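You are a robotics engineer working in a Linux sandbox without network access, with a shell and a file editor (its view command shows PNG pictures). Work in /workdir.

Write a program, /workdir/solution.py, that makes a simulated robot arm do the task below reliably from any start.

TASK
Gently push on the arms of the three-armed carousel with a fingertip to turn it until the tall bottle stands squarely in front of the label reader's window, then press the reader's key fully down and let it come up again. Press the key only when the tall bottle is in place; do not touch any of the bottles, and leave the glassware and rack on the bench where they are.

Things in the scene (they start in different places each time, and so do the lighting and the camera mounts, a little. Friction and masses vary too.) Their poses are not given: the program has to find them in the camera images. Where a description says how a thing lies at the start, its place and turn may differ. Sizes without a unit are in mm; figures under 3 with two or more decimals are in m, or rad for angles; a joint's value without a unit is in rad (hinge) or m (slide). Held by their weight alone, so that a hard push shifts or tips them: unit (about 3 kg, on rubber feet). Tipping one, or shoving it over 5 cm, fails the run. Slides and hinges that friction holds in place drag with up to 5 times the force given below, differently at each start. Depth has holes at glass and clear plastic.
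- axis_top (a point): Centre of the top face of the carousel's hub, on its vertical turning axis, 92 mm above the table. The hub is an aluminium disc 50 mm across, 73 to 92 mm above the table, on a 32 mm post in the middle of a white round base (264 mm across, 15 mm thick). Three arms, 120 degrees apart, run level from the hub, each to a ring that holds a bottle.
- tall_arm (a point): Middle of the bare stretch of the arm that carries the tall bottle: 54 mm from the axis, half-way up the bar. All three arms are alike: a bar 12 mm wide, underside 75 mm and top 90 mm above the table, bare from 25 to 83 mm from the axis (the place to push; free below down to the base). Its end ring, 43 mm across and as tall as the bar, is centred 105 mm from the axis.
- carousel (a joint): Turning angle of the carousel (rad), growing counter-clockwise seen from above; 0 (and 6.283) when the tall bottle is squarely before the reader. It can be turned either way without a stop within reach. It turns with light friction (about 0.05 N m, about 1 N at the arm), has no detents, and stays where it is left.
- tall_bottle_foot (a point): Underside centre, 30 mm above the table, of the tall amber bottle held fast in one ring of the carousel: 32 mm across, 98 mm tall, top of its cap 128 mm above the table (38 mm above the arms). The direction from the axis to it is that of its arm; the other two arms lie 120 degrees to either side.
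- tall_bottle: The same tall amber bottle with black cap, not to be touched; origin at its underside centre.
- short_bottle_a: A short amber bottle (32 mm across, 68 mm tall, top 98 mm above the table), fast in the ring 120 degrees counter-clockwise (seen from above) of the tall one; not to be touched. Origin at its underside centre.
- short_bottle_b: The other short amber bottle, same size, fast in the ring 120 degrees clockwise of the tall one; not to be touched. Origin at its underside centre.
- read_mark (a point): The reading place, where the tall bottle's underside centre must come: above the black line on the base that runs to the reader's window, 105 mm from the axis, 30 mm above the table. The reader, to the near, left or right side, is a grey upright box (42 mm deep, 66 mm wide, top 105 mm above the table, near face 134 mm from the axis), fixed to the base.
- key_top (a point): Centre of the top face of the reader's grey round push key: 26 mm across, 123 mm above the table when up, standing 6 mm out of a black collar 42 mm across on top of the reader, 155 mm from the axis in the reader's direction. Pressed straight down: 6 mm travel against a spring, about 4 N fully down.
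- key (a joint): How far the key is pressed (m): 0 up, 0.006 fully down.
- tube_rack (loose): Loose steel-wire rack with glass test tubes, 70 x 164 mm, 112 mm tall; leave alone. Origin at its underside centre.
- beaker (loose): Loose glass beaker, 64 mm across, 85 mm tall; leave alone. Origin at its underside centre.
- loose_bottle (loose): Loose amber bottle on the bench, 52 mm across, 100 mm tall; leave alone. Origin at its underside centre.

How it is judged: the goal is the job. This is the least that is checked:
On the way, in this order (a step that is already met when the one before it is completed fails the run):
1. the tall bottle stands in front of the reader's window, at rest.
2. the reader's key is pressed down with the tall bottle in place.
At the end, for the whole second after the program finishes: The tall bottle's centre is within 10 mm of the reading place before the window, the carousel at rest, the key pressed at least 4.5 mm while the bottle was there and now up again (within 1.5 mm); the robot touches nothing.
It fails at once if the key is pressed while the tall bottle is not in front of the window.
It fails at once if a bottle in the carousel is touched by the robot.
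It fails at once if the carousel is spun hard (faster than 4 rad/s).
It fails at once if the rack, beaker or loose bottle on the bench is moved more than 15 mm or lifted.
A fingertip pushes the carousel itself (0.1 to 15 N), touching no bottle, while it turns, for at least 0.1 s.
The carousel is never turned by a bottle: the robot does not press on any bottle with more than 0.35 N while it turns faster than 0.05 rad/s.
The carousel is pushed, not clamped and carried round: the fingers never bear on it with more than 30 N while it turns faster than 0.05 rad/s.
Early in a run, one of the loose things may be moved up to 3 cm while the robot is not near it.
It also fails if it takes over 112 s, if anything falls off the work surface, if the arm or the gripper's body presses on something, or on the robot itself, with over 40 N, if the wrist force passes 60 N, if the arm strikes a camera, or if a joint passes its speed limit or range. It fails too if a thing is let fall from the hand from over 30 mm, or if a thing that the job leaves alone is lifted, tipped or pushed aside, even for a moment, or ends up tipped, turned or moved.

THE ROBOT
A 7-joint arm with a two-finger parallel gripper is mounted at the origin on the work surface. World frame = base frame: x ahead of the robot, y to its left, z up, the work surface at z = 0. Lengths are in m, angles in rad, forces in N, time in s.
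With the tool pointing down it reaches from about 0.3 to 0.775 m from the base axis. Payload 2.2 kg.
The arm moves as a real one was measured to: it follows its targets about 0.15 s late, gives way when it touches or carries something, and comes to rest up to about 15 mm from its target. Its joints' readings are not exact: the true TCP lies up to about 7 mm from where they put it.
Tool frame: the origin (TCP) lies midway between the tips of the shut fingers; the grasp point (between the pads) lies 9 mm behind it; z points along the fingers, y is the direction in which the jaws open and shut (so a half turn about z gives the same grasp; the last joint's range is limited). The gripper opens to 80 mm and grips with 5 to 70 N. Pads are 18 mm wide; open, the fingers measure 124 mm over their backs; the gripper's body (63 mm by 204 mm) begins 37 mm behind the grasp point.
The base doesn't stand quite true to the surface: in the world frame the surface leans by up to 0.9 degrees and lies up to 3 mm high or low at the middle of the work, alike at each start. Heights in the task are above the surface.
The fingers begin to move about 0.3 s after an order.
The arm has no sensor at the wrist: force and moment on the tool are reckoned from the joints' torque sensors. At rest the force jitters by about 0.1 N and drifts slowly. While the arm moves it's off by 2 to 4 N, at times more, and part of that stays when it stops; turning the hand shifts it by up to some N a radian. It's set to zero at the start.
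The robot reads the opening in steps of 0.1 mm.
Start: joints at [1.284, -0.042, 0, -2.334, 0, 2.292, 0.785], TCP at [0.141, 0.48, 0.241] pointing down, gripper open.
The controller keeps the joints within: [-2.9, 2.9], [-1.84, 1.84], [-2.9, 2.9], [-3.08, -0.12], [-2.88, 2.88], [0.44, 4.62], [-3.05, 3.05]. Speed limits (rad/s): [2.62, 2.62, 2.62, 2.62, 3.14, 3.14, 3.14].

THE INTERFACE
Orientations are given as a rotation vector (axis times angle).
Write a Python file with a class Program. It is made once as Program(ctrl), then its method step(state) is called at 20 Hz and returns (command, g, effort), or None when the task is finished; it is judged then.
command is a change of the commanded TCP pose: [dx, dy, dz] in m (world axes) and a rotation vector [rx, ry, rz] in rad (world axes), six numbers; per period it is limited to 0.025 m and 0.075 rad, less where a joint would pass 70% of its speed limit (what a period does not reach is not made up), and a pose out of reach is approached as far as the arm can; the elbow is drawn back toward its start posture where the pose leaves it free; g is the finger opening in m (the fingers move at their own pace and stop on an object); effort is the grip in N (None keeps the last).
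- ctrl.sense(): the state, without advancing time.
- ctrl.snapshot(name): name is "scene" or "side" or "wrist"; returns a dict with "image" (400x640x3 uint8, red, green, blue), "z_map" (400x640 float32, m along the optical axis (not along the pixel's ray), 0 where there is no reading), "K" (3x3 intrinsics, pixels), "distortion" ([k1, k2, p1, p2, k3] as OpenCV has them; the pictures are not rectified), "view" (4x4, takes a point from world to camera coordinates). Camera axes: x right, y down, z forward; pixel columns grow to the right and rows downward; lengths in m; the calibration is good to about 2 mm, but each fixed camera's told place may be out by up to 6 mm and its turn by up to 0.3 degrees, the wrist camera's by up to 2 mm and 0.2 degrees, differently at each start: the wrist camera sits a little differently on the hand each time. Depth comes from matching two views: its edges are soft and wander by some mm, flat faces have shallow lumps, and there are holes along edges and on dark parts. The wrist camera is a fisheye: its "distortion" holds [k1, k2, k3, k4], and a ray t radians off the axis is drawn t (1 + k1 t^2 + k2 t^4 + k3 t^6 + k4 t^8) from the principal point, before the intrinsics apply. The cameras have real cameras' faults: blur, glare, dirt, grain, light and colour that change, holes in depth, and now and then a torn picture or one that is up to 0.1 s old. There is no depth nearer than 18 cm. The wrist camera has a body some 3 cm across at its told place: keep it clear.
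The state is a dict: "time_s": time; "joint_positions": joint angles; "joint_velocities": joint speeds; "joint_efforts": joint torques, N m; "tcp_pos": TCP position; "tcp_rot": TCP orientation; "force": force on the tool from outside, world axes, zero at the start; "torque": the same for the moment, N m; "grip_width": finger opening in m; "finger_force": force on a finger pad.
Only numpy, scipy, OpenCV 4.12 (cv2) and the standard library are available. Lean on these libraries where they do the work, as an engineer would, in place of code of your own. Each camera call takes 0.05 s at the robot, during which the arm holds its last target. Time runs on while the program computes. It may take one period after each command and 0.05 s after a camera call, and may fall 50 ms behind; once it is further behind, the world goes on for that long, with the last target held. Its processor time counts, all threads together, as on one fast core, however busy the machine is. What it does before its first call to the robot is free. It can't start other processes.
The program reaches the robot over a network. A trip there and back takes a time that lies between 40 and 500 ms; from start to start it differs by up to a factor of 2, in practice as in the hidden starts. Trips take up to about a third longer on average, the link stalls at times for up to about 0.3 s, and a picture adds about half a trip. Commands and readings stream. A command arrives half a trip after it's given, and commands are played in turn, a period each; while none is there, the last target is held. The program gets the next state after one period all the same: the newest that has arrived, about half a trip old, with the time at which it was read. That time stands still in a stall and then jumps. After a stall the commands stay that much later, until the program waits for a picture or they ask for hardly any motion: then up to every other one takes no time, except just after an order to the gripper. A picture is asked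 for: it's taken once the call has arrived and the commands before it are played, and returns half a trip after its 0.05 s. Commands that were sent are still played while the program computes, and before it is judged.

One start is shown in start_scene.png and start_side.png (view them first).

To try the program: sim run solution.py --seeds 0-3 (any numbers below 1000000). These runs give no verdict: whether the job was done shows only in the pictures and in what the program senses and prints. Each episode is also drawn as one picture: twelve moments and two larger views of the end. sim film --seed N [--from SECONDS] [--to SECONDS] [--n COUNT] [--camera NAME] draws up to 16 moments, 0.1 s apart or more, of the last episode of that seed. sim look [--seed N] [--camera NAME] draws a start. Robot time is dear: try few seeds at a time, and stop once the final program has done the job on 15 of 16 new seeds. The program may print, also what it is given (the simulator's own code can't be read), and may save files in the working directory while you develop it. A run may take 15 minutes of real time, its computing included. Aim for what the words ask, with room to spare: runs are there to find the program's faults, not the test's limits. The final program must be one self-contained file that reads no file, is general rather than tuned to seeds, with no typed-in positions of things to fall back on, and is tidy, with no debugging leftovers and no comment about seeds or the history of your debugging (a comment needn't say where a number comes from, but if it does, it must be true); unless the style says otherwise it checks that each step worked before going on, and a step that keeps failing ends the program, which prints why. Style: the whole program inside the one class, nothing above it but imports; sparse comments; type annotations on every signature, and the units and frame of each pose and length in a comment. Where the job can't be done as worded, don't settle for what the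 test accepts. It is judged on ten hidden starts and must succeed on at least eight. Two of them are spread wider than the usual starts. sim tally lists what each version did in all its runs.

View /workdir/start_scene.png

View /workdir/start_side.png

```bash
cd /workdir; ls -la; sim --help; sim run --help; sim look --help; sim film --help; nproc; python3 -c "import scipy,cv2,numpy;print(scipy.__version__,cv2.__version__,numpy.__version__)"; python3 -c "import matplotlib"
```

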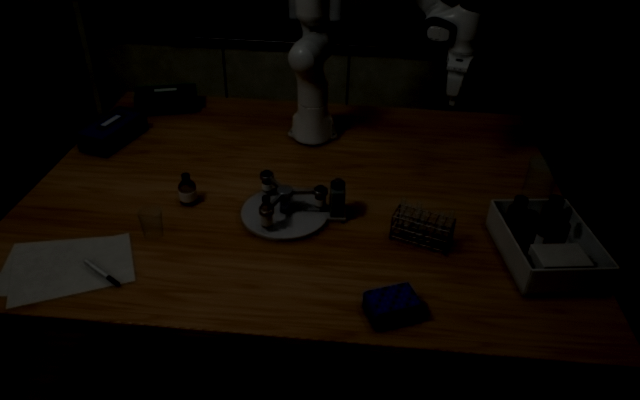

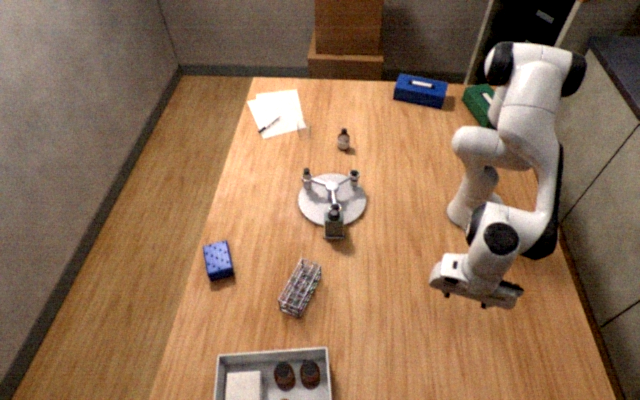

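```text
total 548
drwxr-xr-x  3 agent agent   4096 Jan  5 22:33 .
drwxr-xr-x 23 root  root    4096 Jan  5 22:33 ..
drwxr-xr-x  2 agent agent   4096 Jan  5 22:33 pics
-rw-r--r--  1 agent agent 135996 Jan  1  1970 start_scene.png
-rw-r--r--  1 agent agent 407419 Jan  1  1970 start_side.png
usage: sim [-h] {run,look,film,tally} ...

positional arguments:
  {run,look,film,tally}

options:
  -h, --help            show this help message and exit
usage: sim run [-h] [--seeds SEEDS] [--film] program

positional arguments:
  program

options:
  -h, --help     show this help message and exit
  --seeds SEEDS
  --film
usage: sim look [-h] [--seed SEED] [--camera CAMERA]

options:
  -h, --help       show this help message and exit
  --seed SEED
  --camera CAMERA
usage: sim film [-h] [--seed SEED] [--from START] [--to STOP] [--n N]
                [--camera CAMERA]

options:
  -h, --help       show this help message and exit
  --seed SEED
  --from START
  --to STOP
  --n N
  --camera CAMERA
4
1.16.1 4.12.0 2.3.5
Traceback (most recent call last):
  File "<string>", line 1, in <module>
    import matplotlib
ModuleNotFoundError: No module named 'matplotlib'
```

```bash
cd /workdir; for s in 1 2 3; do sim look --seed $s; done; sim look --seed 1 --camera wrist; ls pics; sim tally
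```

```text
picture: /workdir/pics/look_1.png
picture: /workdir/pics/look_2.png
picture: /workdir/pics/look_3.png
picture: /workdir/pics/look_4.png
look_1.png
look_2.png
look_3.png
look_4.png
no runs yet
```

```bash
cd /workdir; python3 -c "
import cv2,numpy as np
I=[cv2.imread(f'pics/look_{i}.png') for i in (1,2,3,4)]
print([i.shape for i in I])
"
```

View /workdir/pics/look_1.png

View /workdir/pics/look_2.png

View /workdir/pics/look_4.png

```text
[(400, 640, 3), (400, 640, 3), (400, 640, 3), (400, 640, 3)]
```

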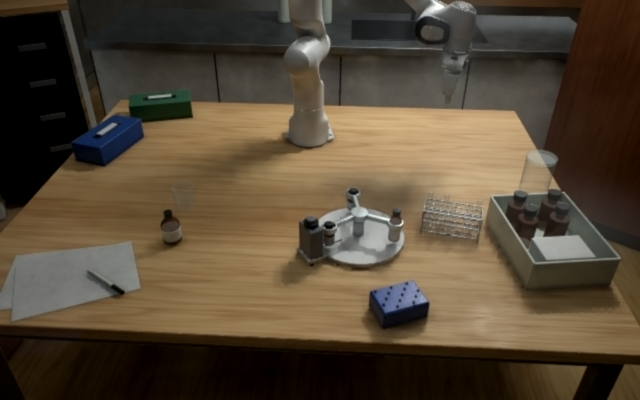

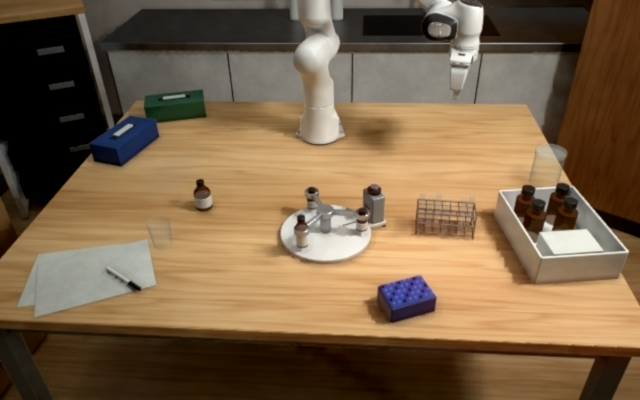

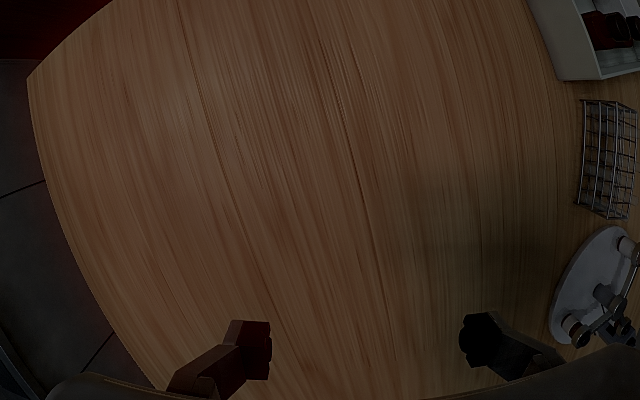

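```bash
cd /workdir; mkdir -p data; cat > probe0.py <<'E'
import numpy as np, pickle, os, time
class Program:
    def __init__(s, ctrl):
        d={n:[ctrl.snapshot(n) for _ in range(2)] for n in ("scene","side","wrist")}
        d['state']=ctrl.sense()
        tag='%.5f'%d['scene'][0]['view'][0,3]
        pickle.dump(d,open(f'/workdir/data/start_{tag}.pkl','wb'))
        print(tag,d['state'])
    def step(s,st): return None
E
time sim run probe0.py --seeds 0-3; ls data
```

```text
seed 0: ran (5.13 s)
  peaks (forces smoothed over 0.04 s; joint_speed as a share of its limit): {'wrist_N': 0.03, 'joint_speed': 0.0}
  printed:
    -0.02338 {'time_s': 3.65, 'joint_positions': array([ 1.28391292e+00, -3.84788743e-02,  9.89015933e-05, -2.33360343e+00,
           -1.81732652e-06,  2.29246630e+00,  7.85405450e-01]), 'joint_velocities': array([-2.96169940e-04,  5.65101596e-04, -5.32810939e-04,  1.00406366e-04,
            9.98287096e-04, -4.48848562e-05, -5.55582241e-05]), 'joint_efforts': array([  0.47379507, -27.52248466,   0.43115122,  21.3121928 ,
             0.54791566,   2.38662733,  -0.07073463]), 'tcp_pos': array([0.14142445, 0.47954217, 0.23984373]), 'tcp_rot': array([ 2.51481699,  1.88022974, -0.00333764]), 'force': array([ 0.51889204,  0.05532323, -0.41335554]), 'torque': array([-0.00608554, -0.09913184, -0.01625594]), 'finger_force': 0.0, 'grip_width': 0.080556}
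seed 1: ran (5.0 s)
  peaks (forces smoothed over 0.04 s; joint_speed as a share of its limit): {'wrist_N': 0.03, 'joint_speed': 0.0}
  printed:
    -0.04187 {'time_s': 3.5, 'joint_positions': array([ 1.28390213e+00, -3.84866505e-02,  1.01265700e-04, -2.33360567e+00,
            2.42201275e-07,  2.29245827e+00,  7.85393577e-01]), 'joint_velocities': array([ 1.34139859e-04, -5.08590265e-04, -8.67713802e-07, -1.30905812e-03,
           -4.85989554e-04, -3.32976318e-04,  2.50401884e-05]), 'joint_efforts': array([-2.04935208e-01, -2.71878824e+01, -2.37624979e-01,  2.09383499e+01,
            4.94194105e-01,  2.27677007e+00,  4.79888991e-03]), 'tcp_pos': array([0.14142774, 0.47953915, 0.23984596]), 'tcp_rot': array([ 2.51481478,  1.88023217, -0.00334216]), 'force': array([-0.53235536,  0.71570878,  0.1729824 ]), 'torque': array([0.0308439 , 0.00558957, 0.0669202 ]), 'finger_force': 0.0, 'grip_width': 0.080556}
seed 2: ran (6.4 s)
  peaks (forces smoothed over 0.04 s; joint_speed as a share of its limit): {'wrist_N': 0.03, 'joint_speed': 0.0}
  printed:
    -0.00573 {'time_s': 4.7333, 'joint_positions': array([ 1.28388511e+00, -3.84734463e-02,  1.05333923e-04, -2.33360268e+00,
           -7.64992754e-06,  2.29247540e+00,  7.85398836e-01]), 'joint_velocities': array([-4.38043496e-04,  2.95133787e-05, -4.33854617e-04,  1.14442561e-03,
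           -5.70842324e-06, -9.74249850e-05, -4.62872976e-04]), 'joint_efforts': array([  0.77979509, -26.75633735,   0.72967382,  20.77922667,
             0.51725698,   2.30380656,  -0.06097642]), 'tcp_pos': array([0.14143583, 0.47954069, 0.23984214]), 'tcp_rot': array([ 2.51482643,  1.88021542, -0.00332778]), 'force': array([ 1.06221022, -0.4041825 ,  1.15708868]), 'torque': array([-0.01653124, -0.03477432,  0.00084789]), 'finger_force': 0.0, 'grip_width': 0.080556}
seed 3: ran (5.63 s)
  peaks (forces smoothed over 0.04 s; joint_speed as a share of its limit): {'wrist_N': 0.03, 'joint_speed': 0.0}
  printed:
    -0.00513 {'time_s': 4.0917, 'joint_positions': array([ 1.28390225e+00, -3.84712422e-02,  1.04985381e-04, -2.33361063e+00,
           -1.18341003e-05,  2.29246540e+00,  7.85399235e-01]), 'joint_velocities': array([ 0.00049649,  0.00024302,  0.000379  , -0.00019751, -0.00057933,
            0.00035434,  0.00051644]), 'joint_efforts': array([ -0.12724047, -27.6250144 ,  -0.18023061,  21.71222384,
             0.43209417,   2.57384567,  -0.03489834]), 'tcp_pos': array([0.1414266 , 0.47953749, 0.23983674]), 'tcp_rot': array([ 2.51479671,  1.88023076, -0.00335014]), 'force': array([-0.77631631, -0.42351483, -0.48366212]), 'torque': array([-0.04522561,  0.06377174,  0.02120775]), 'finger_force': 0.0, 'grip_width': 0.080556}
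4 run
start_-0.00513.pkl
start_-0.00573.pkl
start_-0.02338.pkl
start_-0.04187.pkl

real	0m8.513s
user	0m0.017s
sys	0m0.008s
```

```bash
cd /workdir; cat > util.py <<'E'
import numpy as np, cv2, pickle, glob
from scipy.spatial.transform import Rotation as Rot
np.set_printoptions(precision=4,suppress=True,linewidth=150)
def cloud(s,fish):
    u,v=np.meshgrid(np.arange(640.),np.arange(400.))
    p=np.stack([u,v],-1).reshape(-1,1,2)
    K=np.array(s['K']);D=np.array(s['distortion'],float)
    n=(cv2.fisheye.undistortPoints(p,K,D[:4]) if fish else cv2.undistortPoints(p,K,D)).reshape(400,640,2)
    z=s['z_map'];P=np.dstack([n*z[...,None],z])
    T=np.linalg.inv(s['view'])
    return P@T[:3,:3].T+T[:3,3], z>0
def hmap(P,ok,lo=-0.02,hi=0.14):
    h=cv2.applyColorMap((np.clip((P[...,2]-lo)/(hi-lo),0,1)*255).astype(np.uint8),cv2.COLORMAP_TURBO);h[~ok]=0
    return h
E
python3 -c "
from util import *
rows=[]
for f in sorted(glob.glob('data/start*')):
    d=pickle.load(open(f,'rb'));r=[]
    st=d['state'];T=np.eye(4);T[:3,:3]=Rot.from_rotvec(st['tcp_rot']).as_matrix();T[:3,3]=st['tcp_pos']
    print(np.linalg.inv(T)@np.linalg.inv(d['wrist'][0]['view']))
    for n in ('scene','side','wrist'):
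        s=d[n][0];P,ok=cloud(s,n=='wrist');r.append(hmap(P,ok))
        print(n,np.linalg.inv(s['view'])[:3,3],np.array(s['K']).ravel(),s['distortion'])
    rows.append(np.hstack(r))
cv2.imwrite('pics/a.png',np.vstack(rows[:3]))
"
```

View /workdir/pics/a.png

```text
[[-0.0008 -0.9369 -0.3495  0.0759]
 [ 1.     -0.0002 -0.0018 -0.0233]
 [ 0.0016 -0.3495  0.9369 -0.0921]
 [ 0.      0.      0.      1.    ]]
scene [1.8243 0.1579 0.9768] [535.28   0.   319.5    0.   535.28 199.5    0.     0.     1.  ] [0. 0. 0. 0. 0.]
side [0.4397 0.9549 1.1541] [391.46   0.   321.97   0.   391.02 201.88   0.     0.     1.  ] [-0.0517  0.0628  0.0005  0.001  -0.0213]
wrist [0.1406 0.5591 0.3318] [299.088   0.    316.976   0.    299.176 233.46    0.      0.      1.   ] [-0.0229  0.0008 -0.0012 -0.0002]
[[-0.0008 -0.9369 -0.3495  0.0759]
 [ 1.     -0.0002 -0.0018 -0.0233]
 [ 0.0016 -0.3495  0.9369 -0.0921]
 [ 0.      0.      0.      1.    ]]
scene [1.8251 0.1733 0.9754] [535.28   0.   319.5    0.   535.28 199.5    0.     0.     1.  ] [0. 0. 0. 0. 0.]
side [0.4558 0.9496 1.1897] [391.46   0.   321.97   0.   391.02 201.88   0.     0.     1.  ] [-0.0517  0.0628  0.0005  0.001  -0.0213]
wrist [0.1406 0.5591 0.3318] [299.088   0.    316.976   0.    299.176 233.46    0.      0.      1.   ] [-0.0229  0.0008 -0.0012 -0.0002]
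[[-0.0008 -0.9369 -0.3495  0.0759]
 [ 1.     -0.0002 -0.0018 -0.0233]
 [ 0.0016 -0.3495  0.9369 -0.0921]
 [ 0.      0.      0.      1.    ]]
scene [1.8057 0.1673 0.9895] [535.28   0.   319.5    0.   535.28 199.5    0.     0.     1.  ] [0. 0. 0. 0. 0.]
side [0.4602 0.9311 1.1537] [391.46   0.   321.97   0.   391.02 201.88   0.     0.     1.  ] [-0.0517  0.0628  0.0005  0.001  -0.0213]
wrist [0.1406 0.5591 0.3318] [299.088   0.    316.976   0.    299.176 233.46    0.      0.      1.   ] [-0.0229  0.0008 -0.0012 -0.0002]
[[-0.0008 -0.9369 -0.3495  0.0759]
 [ 1.     -0.0002 -0.0018 -0.0233]
 [ 0.0016 -0.3495  0.9369 -0.0921]
 [ 0.      0.      0.      1.    ]]
scene [1.8087 0.1455 0.9514] [535.28   0.   319.5    0.   535.28 199.5    0.     0.     1.  ] [0. 0. 0. 0. 0.]
side [0.4597 0.9455 1.168 ] [391.46   0.   321.97   0.   391.02 201.88   0.     0.     1.  ] [-0.0517  0.0628  0.0005  0.001  -0.0213]
wrist [0.1406 0.5591 0.3318] [299.088   0.    316.976   0.    299.176 233.46    0.      0.      1.   ] [-0.0229  0.0008 -0.0012 -0.0002]
```

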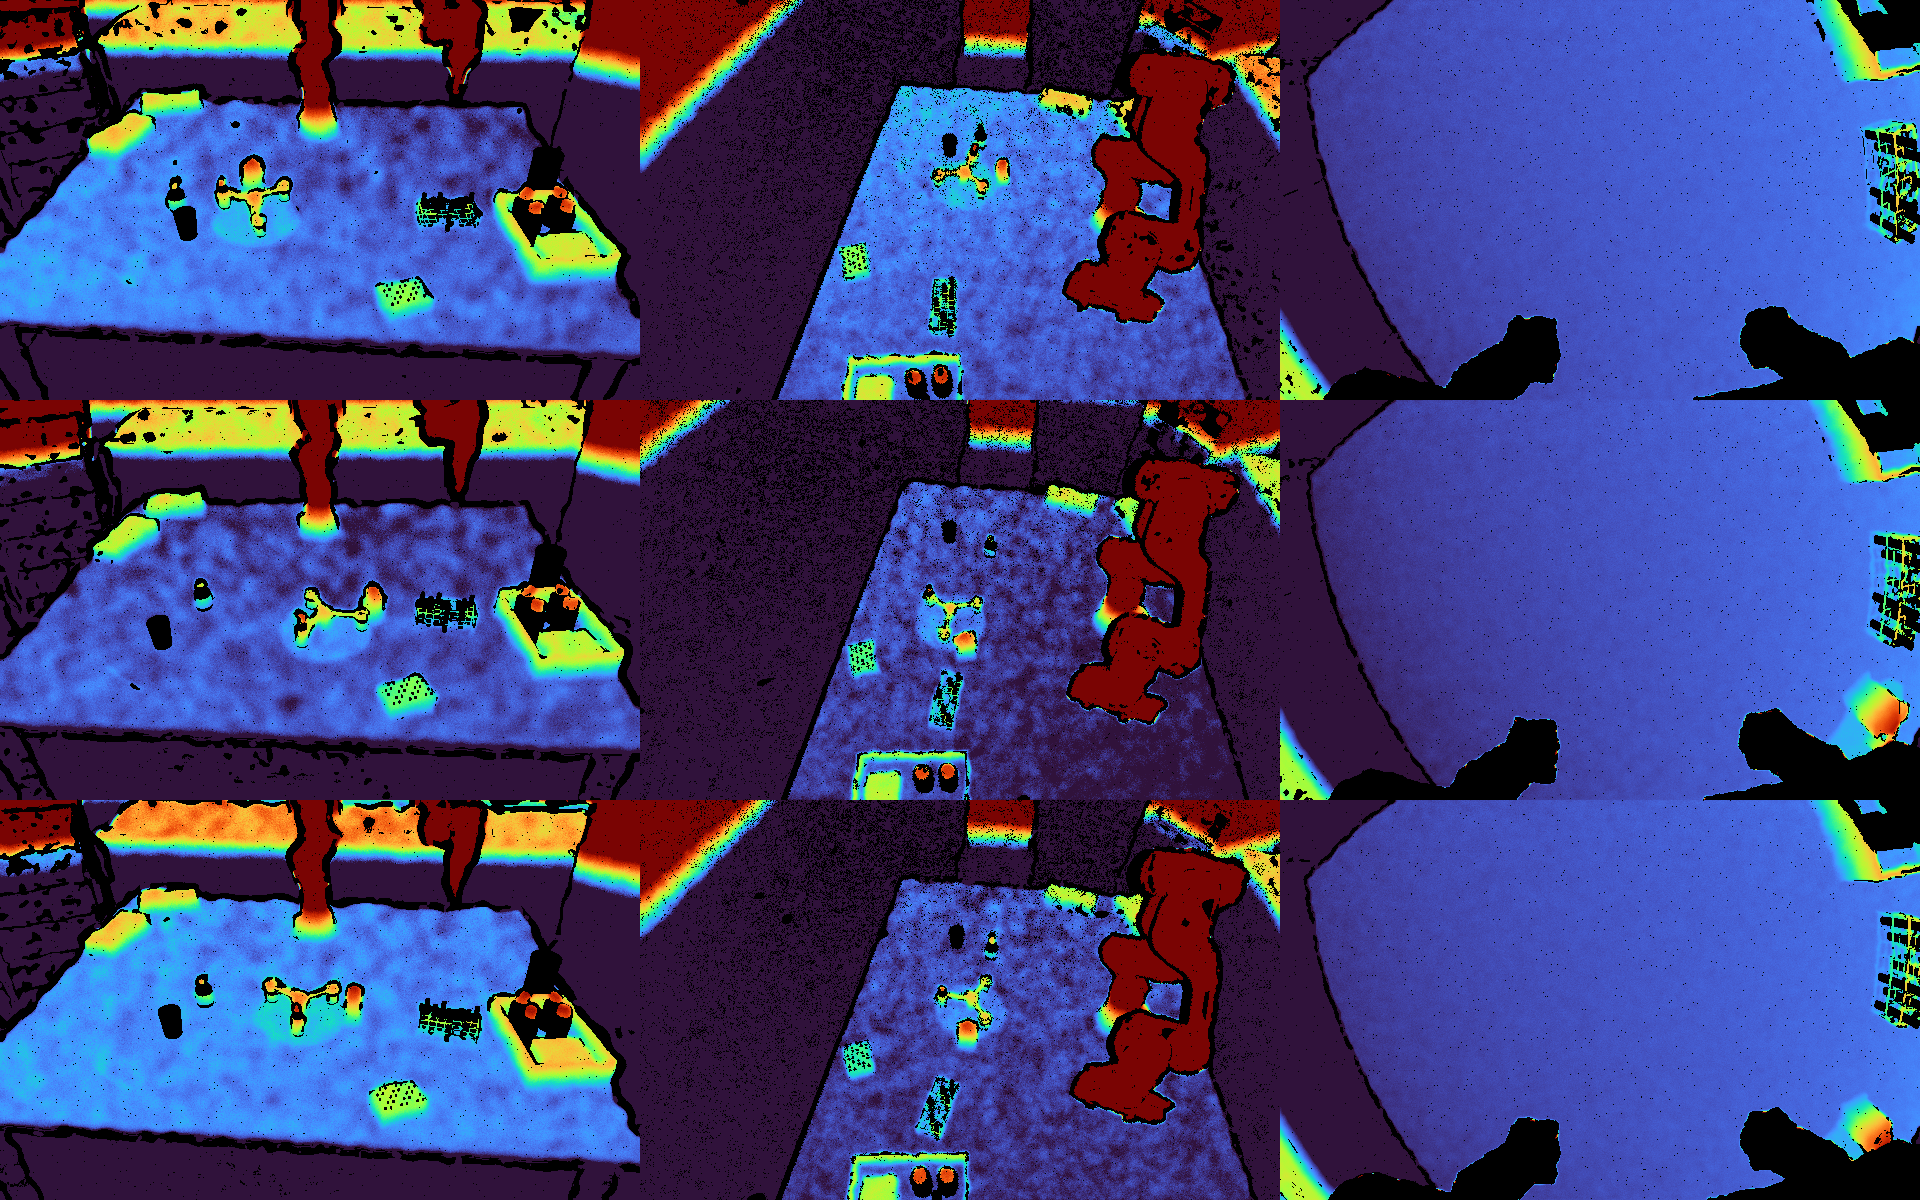

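```bash
cd /workdir; cat > probe1.py <<'E'
import numpy as np, pickle, cv2
from scipy.spatial.transform import Rotation as Rot
class Program:
    def __init__(s, ctrl):
        s.ctrl=ctrl; s.st=ctrl.sense(); s.p=np.array(s.st['tcp_pos']); s.R=Rot.from_rotvec(s.st['tcp_rot']); s.log=[]; s.shots=[]
        s.yaw=np.arctan2(*s.R.as_matrix()[1::-1,0])
        s.gen=s.run()
    def step(s,st):
        s.st=st
        r=next(s.gen,None)
        s.log.append((dict(st),s.p.copy(),s.R.as_rotvec()))
        if r is None: pickle.dump((s.log,s.shots,s.c),open(f'/workdir/data/p1_{s.tag}.pkl','wb'))
        return r
    def cloud(s,sh):
        v,u=np.nonzero(sh['z_map']>0); z=sh['z_map'][v,u]
        n=cv2.undistortPoints(np.c_[u,v].astype(np.float32)[:,None],np.array(sh['K']),np.array(sh['distortion']))[:,0]
        T=np.linalg.inv(sh['view']); return np.c_[n*z[:,None],z]@T[:3,:3].T+T[:3,3]
    def coarse(s):
        shots=[s.ctrl.snapshot(n) for n in('scene','side')]; s.tag='%.5f'%shots[0]['view'][0,3]
        P=np.vstack([s.cloud(x) for x in shots]); c=0.005
        P=P[(P[:,2]>0.06)&(P[:,2]<0.14)]
        H=(np.histogram2d(P[:,0],P[:,1],bins=(180,260),range=((0.1,1.0),(-.65,.65)))[0]>0).astype(np.float32)
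        x,y=np.mgrid[-25:26,-25:26]*c; r=np.hypot(x,y); best=[]
        for a in np.radians(np.arange(0,120,6)):
            t=(np.arctan2(y,x)-a+np.pi/3)%(2*np.pi/3)-np.pi/3; u,v=r*np.cos(t),r*np.sin(t)
            d=np.minimum(np.minimum(r-.025,abs(v)-.006),np.hypot(u-.105,v)-.0215)
            on=(d<0)&(r<.125); off=(d>.012)&(r<.125)
            m=cv2.filter2D(H,-1,(on/on.sum()-2*off/off.sum()).astype(np.float32))
            i=np.unravel_index(m.argmax(),m.shape); best.append((m[i],.1+(i[0]+.5)*c,-.65+(i[1]+.5)*c,a))
        print(max(best)); return np.array(max(best)[1:3])
    def to(s,p,yaw):
        R=Rot.from_euler('xz',[np.pi,yaw]); c=np.r_[p-s.p,(R*s.R.inv()).as_rotvec()]
        s.p=np.array(p);s.R=R;s.yaw=yaw
        return c,0.0,20
    def move(s,p,yaw,v=.25):
        p0,y0=s.p.copy(),s.yaw; n=int(max(np.linalg.norm(p-p0)/v,abs(yaw-y0)/.8,.5)*20)
        for k in range(1,n+1):
            f=(1-np.cos(np.pi*k/n))/2; yield s.to(p0+f*(p-p0),y0+f*(yaw-y0))
    def wait(s,t):
        for _ in range(int(t*20)): yield s.to(s.p,s.yaw)
    def run(s):
        s.c=c=s.coarse()
        for z,yaw,off in((.25,0,0),(.22,1.5,-.03)):
            yield from s.move(np.r_[c+off*np.array([np.cos(yaw),np.sin(yaw)]),z],yaw); yield from s.wait(1.5)
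            for _ in range(2): s.shots.append((s.ctrl.snapshot('wrist'),s.ctrl.sense()))
        yield from s.move(np.r_[c+[0,.054],.19],np.pi/2); yield from s.wait(1.5)
        for a in np.linspace(np.pi/2,-.5,120): yield s.to(np.r_[c+.054*np.array([np.cos(a),np.sin(a)]),.19],a)
        yield from s.wait(1.5)
        s.shots.append((s.ctrl.snapshot('wrist'),s.ctrl.sense()))
        for ax in range(3):
            for sg in (1,-1):
                for k in range(40): yield s.to(s.p+sg*.0005*np.eye(3)[ax],s.yaw)
                yield from s.wait(.8)
E
time sim run probe1.py --seeds 0-1
cat > an1.py <<'E'
from util import *
rows=[]
for f in sorted(glob.glob('data/p1_*')):
    log,shots,c=pickle.load(open(f,'rb'))
    for k in range(0,len(log),10):
        st,p,r=log[k];print(k,'%.2f'%st['time_s'],p,np.round((st['tcp_pos']-p)*1e3,1),np.round(np.degrees((Rot.from_rotvec(st['tcp_rot'])*Rot.from_rotvec(r).inv()).as_rotvec()),1),np.round(st['force'],1))
    rows.append(np.hstack([shots[i][0]['image'][...,::-1] for i in(0,2,4)]))
    rows.append(np.hstack([hmap(*cloud(shots[i][0],1)) for i in(0,2,4)]))
cv2.imwrite('pics/a.png',np.vstack(rows))
E
python3 an1.py
```

View /workdir/pics/a.png

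```text
seed 0: ran (39.81 s, 0.09 s of it while the program computed)
  peaks (forces smoothed over 0.04 s; joint_speed as a share of its limit): {'wrist_N': 2.72, 'joint_speed': 0.41}
  printed:
    (np.float32(0.6630434), np.float64(0.5225), np.float64(0.0024999999999999467), np.float64(0.0))
seed 1: ran (39.55 s, 0.1 s of it while the program computed)
  peaks (forces smoothed over 0.04 s; joint_speed as a share of its limit): {'wrist_N': 2.28, 'joint_speed': 0.4}
  printed:
    (np.float32(0.8424385), np.float64(0.5925), np.float64(0.1825), np.float64(1.2566370614359172))
seed 0 drawn, picture: /workdir/pics/film_6_0.png
seed 1 drawn, picture: /workdir/pics/film_6_1.png
2 run
0 0.00 [0.1418 0.479  0.2399] [-0.4  0.5 -0. ] [-0.1  0.   0.1] [0. 0. 0.]
10 1.62 [0.1887 0.4203 0.2411] [-47.3  59.2  -1.3] [-0.1  0.1  9.1] [ 0.3 -0.5  0.1]
20 2.16 [0.2948 0.2876 0.2439] [-121.   163.5   -9.1] [-0.8  0.8 24.9] [-0.2  2.  -1.8]
30 2.69 [0.4162 0.1355 0.2472] [-134.8  181.3   -6.9] [-0.3  1.1 29.7] [-0.4 -0.1 -1. ]
40 3.19 [0.5029 0.0271 0.2495] [-110.3  129.7   -1.9] [ 0.8  0.  22.4] [ 4.8 -4.3 -0.5]
50 3.68 [0.5225 0.0025 0.25  ] [-45.4  42.9   2.9] [-0.3 -1.   8.7] [ 4.7 -3.9 -1. ]
60 4.18 [0.5225 0.0025 0.25  ] [-0.1 -3.4 -1.4] [-0.9 -1.4  0.3] [ 3.9 -4.4 -1.1]
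70 4.67 [0.5225 0.0025 0.25  ] [ 0.5 -1.9 -1.6] [-0.8 -1.4  0.4] [ 3.2 -6.3 -1.2]
80 6.56 [0.5225 0.002  0.2495] [ 0.5 -1.3 -1.2] [-0.8 -1.4 -1. ] [ 3.8 -6.1 -1.4]
90 7.06 [ 0.5219 -0.0057  0.2418] [1.1 6.6 6.6] [ -0.5  -1.5 -23.2] [ 3.3 -5.9 -1.5]
100 7.54 [ 0.521  -0.018   0.2294] [ 1.3 13.  15.3] [ -0.5  -1.3 -45.2] [ 3.9 -2.2 -1. ]
110 8.06 [ 0.5204 -0.0266  0.2209] [-0.3  9.2 12.7] [ -0.8   0.  -36.4] [ 2.9 -0.2 -0.1]
120 8.57 [ 0.5204 -0.0274  0.22  ] [-2.   0.8  4.4] [ -0.7   1.1 -10.1] [-0.7  0.8  0.6]
130 9.07 [ 0.5204 -0.0274  0.22  ] [-1.9 -1.   1.5] [-0.6  1.3 -0.8] [-4.  -0.9  0.2]
140 9.57 [ 0.5204 -0.0274  0.22  ] [-1.9 -0.9  1.5] [-0.5  1.3 -0.7] [-3.1 -0.2  0.4]
150 11.35 [0.5218 0.0275 0.2004] [ -3.3 -55.7  21.1] [-0.5  1.2 -3.4] [-2.9 -0.6  1.1]
160 11.85 [0.5225 0.0565 0.19  ] [ -4.1 -70.3  27.1] [-0.4  1.2 -3.2] [-2.2 -2.1 -0.2]
170 12.35 [0.5225 0.0565 0.19  ] [-3.4  1.8 -2.3] [-0.1  1.1  0.9] [-3.8  1.7  1.3]
180 12.88 [0.5225 0.0565 0.19  ] [-2.9 -0.6 -2.2] [-0.1  1.1  0.7] [-1.5  1.7 -0.6]
190 13.36 [0.5272 0.0563 0.19  ] [-7.6 -0.4 -2.2] [-0.   1.1  5.7] [-2.1  0.9 -0.4]
200 13.86 [0.5364 0.0547 0.19  ] [-15.5   1.2  -1. ] [ 0.   0.9 14. ] [-3.4  1.7  1. ]
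210 14.36 [0.5453 0.0515 0.19  ] [-16.8   2.3   1.1] [-0.   0.4 15. ] [-2.2  1.2 -0.5]
220 14.84 [0.5534 0.0468 0.19  ] [-15.2   3.7   0.8] [-0.1  0.1 15.4] [-2.1  1.  -0.6]
230 15.38 [0.5606 0.0408 0.19  ] [-12.6   5.    0.5] [-0.2 -0.3 14.8] [-0.8 -1.  -1.4]
240 15.88 [0.5666 0.0336 0.19  ] [-10.5   6.3   0.3] [-0.4 -0.6 14.8] [ 0.5  1.6 -0.6]
250 16.32 [0.5714 0.0255 0.19  ] [-8.9  8.5  0.1] [-0.4 -0.8 16. ] [ 0.1 -0.4  0.5]
260 16.87 [0.5746 0.0167 0.19  ] [-5.8  9.1 -0.1] [-0.6 -1.1 15. ] [ 3.8 -2.2  0.7]
270 17.35 [0.5763 0.0074 0.19  ] [-3.6 10.4 -0.2] [-0.7 -1.2 15.4] [ 4.1 -2.8  0.2]
280 17.88 [ 0.5763 -0.0019  0.19  ] [-1.1 10.8 -0.3] [-0.8 -1.3 14.9] [ 4.3 -3.1 -2.3]
290 18.37 [ 0.5747 -0.0112  0.19  ] [ 1.1 10.8 -0.4] [-0.9 -1.3 15.1] [ 3.6 -5.4  0.4]
300 18.88 [ 0.5716 -0.02    0.19  ] [ 4.  10.1 -0.4] [-1.  -1.2 15. ] [ 6.1 -7.1 -1.1]
310 19.35 [ 0.5699 -0.0234  0.19  ] [ 4.9  4.8 -0.6] [-1.  -1.1  9.5] [ 3.4 -7.6 -2.4]
320 19.84 [ 0.5699 -0.0234  0.19  ] [ 3.9 -1.9 -0.9] [-0.9 -1.   1.8] [ 4.3 -7.5 -0.9]
330 20.28 [ 0.5699 -0.0234  0.19  ] [ 3.9 -2.4 -0.9] [-0.9 -1.   1.4] [ 4.2 -7.4 -0.6]
340 21.57 [ 0.5729 -0.0234  0.19  ] [ 0.9 -1.6 -1.3] [-0.5 -0.9  1.3] [ 4.7 -7.1 -0.3]
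350 22.09 [ 0.5779 -0.0234  0.19  ] [-4.1 -1.4 -1.3] [-0.5 -0.9  1.3] [ 4.1 -7.3 -0. ]
360 22.59 [ 0.5829 -0.0234  0.19  ] [-7.9 -1.  -0.2] [-0.4 -1.1  1.2] [ 4.3 -8.8 -0.9]
370 23.09 [ 0.5879 -0.0234  0.19  ] [-8.7 -0.8 -0.4] [-0.3 -1.3  1.2] [  3.9 -10.9   0.2]
380 23.59 [ 0.5899 -0.0234  0.19  ] [-5.5 -0.7 -0.4] [-0.2 -1.4  1.2] [  4.5 -10.4  -0.9]
390 24.03 [ 0.5899 -0.0234  0.19  ] [-1.2 -0.5 -0.5] [-0.2 -1.4  1.2] [ 4.4 -8.8 -2. ]
400 24.57 [ 0.5849 -0.0234  0.19  ] [ 4.3 -0.4 -0.8] [-0.1 -1.3  1.1] [ 4.4 -9.3 -0.9]
410 25.07 [ 0.5799 -0.0234  0.19  ] [ 8.9 -0.4 -0.9] [-0.1 -1.2  1.1] [ 3.6 -9.2 -1.3]
420 25.58 [ 0.5749 -0.0234  0.19  ] [12.9 -0.5 -1.5] [-0.  -1.   1.1] [ 4.9 -9.1 -0.1]
430 26.06 [ 0.5699 -0.0234  0.19  ] [15.2 -0.6 -4.2] [ 0.1 -0.6  1.1] [ 5.1 -8.6  2. ]
440 26.59 [ 0.5699 -0.0234  0.19  ] [ 9.7 -0.5 -4.2] [ 0.1 -0.3  1. ] [  4.1 -10.1  -0.8]
450 26.92 [ 0.5699 -0.0214  0.19  ] [ 6.3 -2.4 -4.1] [ 0.2 -0.2  1. ] [  4.8 -10.   -1.4]
460 27.59 [ 0.5699 -0.0164  0.19  ] [ 5.9 -6.6 -3.9] [ 0.2 -0.2  1. ] [ 4.8 -8.1 -0.6]
470 28.07 [ 0.5699 -0.0114  0.19  ] [ 6.  -6.8 -4. ] [ 0.3 -0.2  1. ] [ 4.8 -9.6 -0.6]
480 28.42 [ 0.5699 -0.0064  0.19  ] [ 6.  -8.5 -4. ] [ 0.4 -0.2  1. ] [ 4.9 -9.6 -0.5]
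490 29.07 [ 0.5699 -0.0034  0.19  ] [ 6.  -6.9 -4. ] [ 0.5 -0.2  0.9] [ 4.2 -9.8 -0.5]
500 29.52 [ 0.5699 -0.0034  0.19  ] [ 6.  -2.4 -4. ] [ 0.6 -0.2  0.9] [ 3.7 -9.7 -1.3]
510 30.08 [ 0.5699 -0.0074  0.19  ] [ 6.   3.1 -4. ] [ 0.6 -0.2  0.9] [ 5.2 -9.1 -1.5]
520 30.57 [ 0.5699 -0.0124  0.19  ] [ 6.   8.1 -4. ] [ 0.6 -0.2  0.9] [ 5.4 -9.3 -1.4]
530 31.08 [ 0.5699 -0.0174  0.19  ] [ 5.9  9.2 -4. ] [ 0.5 -0.2  0.5] [ 3.9 -8.4 -0.5]
540 31.59 [ 0.5699 -0.0224  0.19  ] [ 5.8  9.2 -4. ] [ 0.4 -0.2  0.1] [ 3.4 -8.2 -0.3]
550 32.08 [ 0.5699 -0.0234  0.19  ] [ 5.7  5.3 -4. ] [ 0.3 -0.2 -0.3] [ 4.8 -7.7 -0.3]
560 32.58 [ 0.5699 -0.0234  0.191 ] [ 5.6  1.8 -5. ] [ 0.3 -0.2 -0.6] [ 4.  -7.7 -1.8]
570 33.06 [ 0.5699 -0.0234  0.196 ] [ 5.6  1.8 -9.9] [ 0.3 -0.2 -0.6] [ 3.  -7.9 -0.5]
580 33.59 [ 0.5699 -0.0234  0.201 ] [ 6.8  1.8 -9.9] [ 0.3 -0.7 -0.6] [ 3.8 -8.7 -2.8]
590 33.99 [ 0.5699 -0.0234  0.206 ] [  7.2   1.7 -11.7] [ 0.2 -0.9 -0.6] [  3.9 -10.2  -2.6]
600 34.58 [ 0.5699 -0.0234  0.21  ] [ 6.4  1.8 -9.8] [ 0.2 -0.9 -0.6] [ 4.9 -8.6 -0.5]
610 35.08 [ 0.5699 -0.0234  0.21  ] [ 5.8  1.8 -5.8] [ 0.2 -1.  -0.6] [ 5.2 -9.4 -2.8]
620 35.57 [ 0.5699 -0.0234  0.207 ] [ 5.5  1.8 -1.2] [ 0.2 -1.  -0.6] [ 3.7 -9.9 -2.1]
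630 36.09 [ 0.5699 -0.0234  0.202 ] [5.5 1.8 3.8] [ 0.2 -0.9 -0.6] [ 4.1 -9.8 -0.9]
640 36.58 [ 0.5699 -0.0234  0.197 ] [2.8 1.8 6.1] [ 0.2 -0.6 -0.6] [ 4.9 -8.5  0.9]
650 37.02 [ 0.5699 -0.0234  0.192 ] [1.2 1.8 7.4] [ 0.3 -0.2 -0.6] [ 5.  -8.3 -1.2]
660 37.58 [ 0.5699 -0.0234  0.19  ] [-0.1  1.8  4. ] [ 0.3  0.4 -0.6] [  4.8 -10.    0.1]
670 38.03 [ 0.5699 -0.0234  0.19  ] [-0.8  1.8  0.8] [ 0.3  0.7 -0.6] [ 4.3 -8.  -0.2]
0 0.00 [0.142  0.4791 0.2399] [-0.6  0.4 -0. ] [-0.1  0.   0.1] [0. 0. 0.]
10 1.52 [0.2104 0.4341 0.2414] [-69.   45.4  -1.5] [-0.1  0.1 11.3] [-0.2  0.2  0.3]
20 2.06 [0.3587 0.3364 0.2447] [-183.7  127.7   -7.8] [-0.4  0.4 31.2] [-2.2  1.  -1.7]
30 2.61 [0.5112 0.236  0.2482] [-190.2  126.8   -7. ] [ 0.2  0.5 34.3] [-2.7  1.  -0.4]
40 3.10 [0.5901 0.1841 0.2499] [-118.4   68.     1.1] [ 0.1 -2.  22.1] [-4.7  0.8  0.3]
50 3.58 [0.5925 0.1825 0.25  ] [-16.9   4.2   0. ] [-0.4 -2.1  5. ] [-5.5  2.1 -1.5]
60 4.12 [0.5925 0.1825 0.25  ] [ 0.9 -0.6 -2.1] [-0.2 -1.4  1.4] [-5.4  0.8 -1.5]
70 4.62 [0.5925 0.1825 0.25  ] [ 1.3  0.8 -3. ] [ 0.5 -1.2  1.1] [-6.3 -0.6 -0.2]
80 6.45 [0.5923 0.1792 0.2467] [ 2.3  4.6 -0.3] [ 0.8 -1.  -8.5] [-6.6  0.4  2.1]
90 6.95 [0.5915 0.1682 0.2356] [ 3.2 14.6  9.9] [  0.7  -0.9 -37.2] [-5.3  1.7  2.1]
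100 7.46 [0.5907 0.1567 0.2242] [ 2.7 14.9 14.4] [  0.4  -0.  -43.9] [-2.9  0.6  0.3]
110 7.96 [0.5904 0.1526 0.22  ] [-0.8  7.2  8.1] [ -0.    1.1 -23.7] [1.4 0.7 1.1]
120 8.47 [0.5904 0.1526 0.22  ] [-1.6  0.7  1.4] [ 0.2  1.2 -2.7] [1.1 2.5 1.4]
130 8.96 [0.5904 0.1526 0.22  ] [-1.7  0.9  1.3] [ 0.2  1.2 -1.2] [0.3 2.6 1. ]
140 9.45 [0.5904 0.1546 0.2193] [-1.7 -1.1  2. ] [ 0.2  1.2 -1.3] [0.7 2.2 1.3]
150 11.22 [0.5925 0.2365 0.19  ] [ -3.8 -83.   31.3] [ 0.2  1.2 -5.2] [1.  2.2 1.6]
160 11.78 [0.5925 0.2365 0.19  ] [-10.5  -3.1   1.7] [0.7 1.  0.4] [0.6 1.4 0.5]
170 12.30 [0.5925 0.2365 0.19  ] [-3.8  0.8 -0.7] [0.7 0.7 0.6] [0.9 1.4 0.6]
180 12.80 [0.5925 0.2365 0.19  ] [-3.4 -0.  -0.7] [0.7 0.7 0.5] [-0.5  2.7  1.5]
190 13.30 [0.6018 0.2357 0.19  ] [-12.6   0.2  -0.8] [ 0.7  0.6 10.5] [0.4 2.5 1.3]
200 13.82 [0.6109 0.2333 0.19  ] [-16.1   0.4   0.9] [ 0.3  0.1 15.1] [ 1.7  1.8 -0.7]
210 14.32 [0.6194 0.2293 0.19  ] [-13.6   2.    0.1] [-0.1 -0.5 15.3] [-1.   1.4 -0.7]
220 14.82 [0.6271 0.2239 0.19  ] [-11.4   4.2  -0.2] [-0.  -1.  15.3] [-0.8  1.3  0.4]
230 15.22 [0.6338 0.2173 0.19  ] [-10.7   7.3  -0.5] [-0.  -1.4 17.3] [-1.2  0.9 -1.3]
240 15.82 [0.6392 0.2096 0.19  ] [-7.4  7.5 -0.5] [-0.1 -1.4 15.3] [-3.1  2.3 -1.4]
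250 16.27 [0.6432 0.2012 0.19  ] [-6.   9.4 -0.6] [-0.2 -1.4 16.2] [-2.3  3.  -0.7]
260 16.74 [0.6456 0.1921 0.19  ] [-4.2 11.1 -0.6] [-0.4 -1.4 16.9] [-3.5  1.4 -0.2]
270 17.31 [0.6465 0.1828 0.19  ] [-1.6 10.9 -0.6] [-0.6 -1.4 15.6] [-3.1  1.2 -1.9]
280 17.80 [0.6457 0.1734 0.19  ] [ 1.4 11.5 -0.5] [-0.8 -1.4 15.8] [-5.8  2.2  2.5]
290 18.30 [0.6433 0.1643 0.19  ] [ 5.7 11.7 -0.5] [-0.9 -1.3 15.8] [-4.4  1.6  0. ]
300 18.80 [0.6399 0.1566 0.19  ] [10.  10.8 -1.8] [-1.  -1.  14.8] [-3.7  3.1 -0.3]
310 19.30 [0.6399 0.1566 0.19  ] [ 8.9  2.3 -4.7] [-1.1 -0.7  4.8] [-5.8  4.  -1.1]
320 19.77 [0.6399 0.1566 0.19  ] [ 7.2 -0.7 -4. ] [-1.1 -0.6  1.5] [-7.1  2.8 -1.1]
330 20.22 [0.6404 0.1566 0.19  ] [ 6.4  0.  -4.3] [-0.6 -0.5  1.2] [-7.   2.4 -0.6]
340 21.48 [0.6454 0.1566 0.19  ] [ 1.1  1.4 -4.3] [ 0.  -0.3  1. ] [-5.5  1.  -0.1]
350 22.00 [0.6504 0.1566 0.19  ] [-3.8  0.5 -4.5] [ 0.1 -0.3  1. ] [-6.5  2.1 -0.4]
360 22.49 [0.6554 0.1566 0.19  ] [-7.   0.1 -2.8] [ 0.2 -0.5  1. ] [-6.6  2.8  0.6]
370 22.95 [0.6599 0.1566 0.19  ] [-8.8 -0.2 -0.3] [ 0.3 -0.8  1. ] [-6.2  4.6  0.8]
380 23.48 [0.6599 0.1566 0.19  ] [-2.7  0.  -0.8] [ 0.4 -1.2  1. ] [-7.5  3.3  0.8]
390 24.00 [0.6574 0.1566 0.19  ] [ 1.6  0.2 -1. ] [ 0.3 -1.1  1. ] [-6.3  2.9 -0.5]
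400 24.49 [0.6524 0.1566 0.19  ] [ 6.4  0.3 -1. ] [ 0.3 -1.1  1. ] [-6.6  3.1 -0.8]
410 25.01 [0.6474 0.1566 0.19  ] [10.5  1.2 -1.3] [ 0.3 -0.9  1. ] [-5.3  2.4  0. ]
420 25.50 [0.6424 0.1566 0.19  ] [13.3  1.7 -3.7] [ 0.2 -0.6  1. ] [-5.6  3.  -0. ]
430 25.91 [0.6399 0.1566 0.19  ] [12.6  1.9 -4.6] [ 0.2 -0.4  1. ] [-6.2  4.3 -0.7]
440 26.50 [0.6399 0.1566 0.19  ] [ 6.   1.6 -4. ] [0.1 0.  1. ] [-5.3  2.1 -1.4]
450 27.00 [0.6399 0.1611 0.19  ] [ 5.8 -3.1 -4. ] [0.1 0.  1. ] [-4.9  1.5 -0.6]
460 27.49 [0.6399 0.1661 0.19  ] [ 5.1 -5.5 -4. ] [0.2 0.1 1. ] [-6.   0.9 -1. ]
470 28.01 [0.6399 0.1711 0.19  ] [ 3.9 -5.9 -4.1] [0.3 0.1 1. ] [-5.1  1.7  0.9]
480 28.49 [0.6399 0.1761 0.19  ] [ 2.8 -6.7 -4.1] [0.4 0.1 1. ] [-5.5  0.1  0.6]
490 28.99 [0.6399 0.1766 0.19  ] [ 1.6 -2.7 -4.1] [0.5 0.2 1. ] [-4.9  2.6  0. ]
500 29.50 [0.6399 0.1751 0.19  ] [ 1.   1.2 -4.1] [0.5 0.2 1. ] [-6.2  2.6  0.2]
510 30.01 [0.6399 0.1701 0.19  ] [ 1.   6.2 -4.1] [0.5 0.2 1. ] [-6.2  2.1  0.2]
520 30.51 [0.6399 0.1651 0.19  ] [ 1.6  8.8 -4.1] [0.4 0.1 0.8] [-4.7  4.8 -0.1]
530 31.01 [0.6399 0.1601 0.19  ] [ 2.9  9.1 -4.1] [0.3 0.1 0.4] [-6.   3.3 -0.2]
540 31.50 [0.6399 0.1566 0.19  ] [ 4.1  8.  -4.1] [0.3 0.1 0. ] [-7.   1.8  0. ]
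550 32.00 [0.6399 0.1566 0.19  ] [ 5.2  3.5 -4. ] [ 0.2  0.1 -0.3] [-6.3  4.9  0.3]
560 32.48 [0.6399 0.1566 0.1935] [ 5.3  3.2 -7.5] [ 0.2  0.1 -0.3] [-7.1  4.2  0.8]
570 33.00 [0.6399 0.1566 0.1985] [  5.8   3.3 -10.1] [ 0.3 -0.1 -0.3] [-7.6  2.4 -0.6]
580 33.48 [0.6399 0.1566 0.2035] [  6.7   3.5 -11.1] [ 0.3 -0.5 -0.3] [-7.7  2.8 -1.6]
590 34.00 [0.6399 0.1566 0.2085] [  7.3   3.6 -10.9] [ 0.4 -0.8 -0.3] [-5.   1.2 -1.5]
600 34.41 [0.6399 0.1566 0.21  ] [ 6.8  3.5 -8.3] [ 0.4 -0.8 -0.3] [-8.1  2.8 -0.5]
610 34.99 [0.6399 0.1566 0.2095] [ 6.2  3.4 -3.7] [ 0.4 -0.8 -0.3] [-5.3  2.5 -1. ]
620 35.51 [0.6399 0.1566 0.2045] [6.2 3.3 1.3] [ 0.4 -0.8 -0.3] [-5.7  2.8 -0.8]
630 35.98 [0.6399 0.1566 0.1995] [4.4 2.9 4.1] [ 0.3 -0.5 -0.3] [-6.   3.   2.1]
640 36.51 [0.6399 0.1566 0.1945] [2.  2.3 6.2] [ 0.2 -0.2 -0.3] [-5.5  1.8 -1.4]
650 36.95 [0.6399 0.1566 0.19  ] [0.2 1.8 7.2] [ 0.2  0.2 -0.3] [-5.3  1.7  2.2]
660 37.51 [0.6399 0.1566 0.19  ] [-0.9  1.5  1.8] [ 0.   0.6 -0.3] [-5.4  3.4  1.5]

real	0m28.848s
user	0m0.026s
sys	0m0.004s
```

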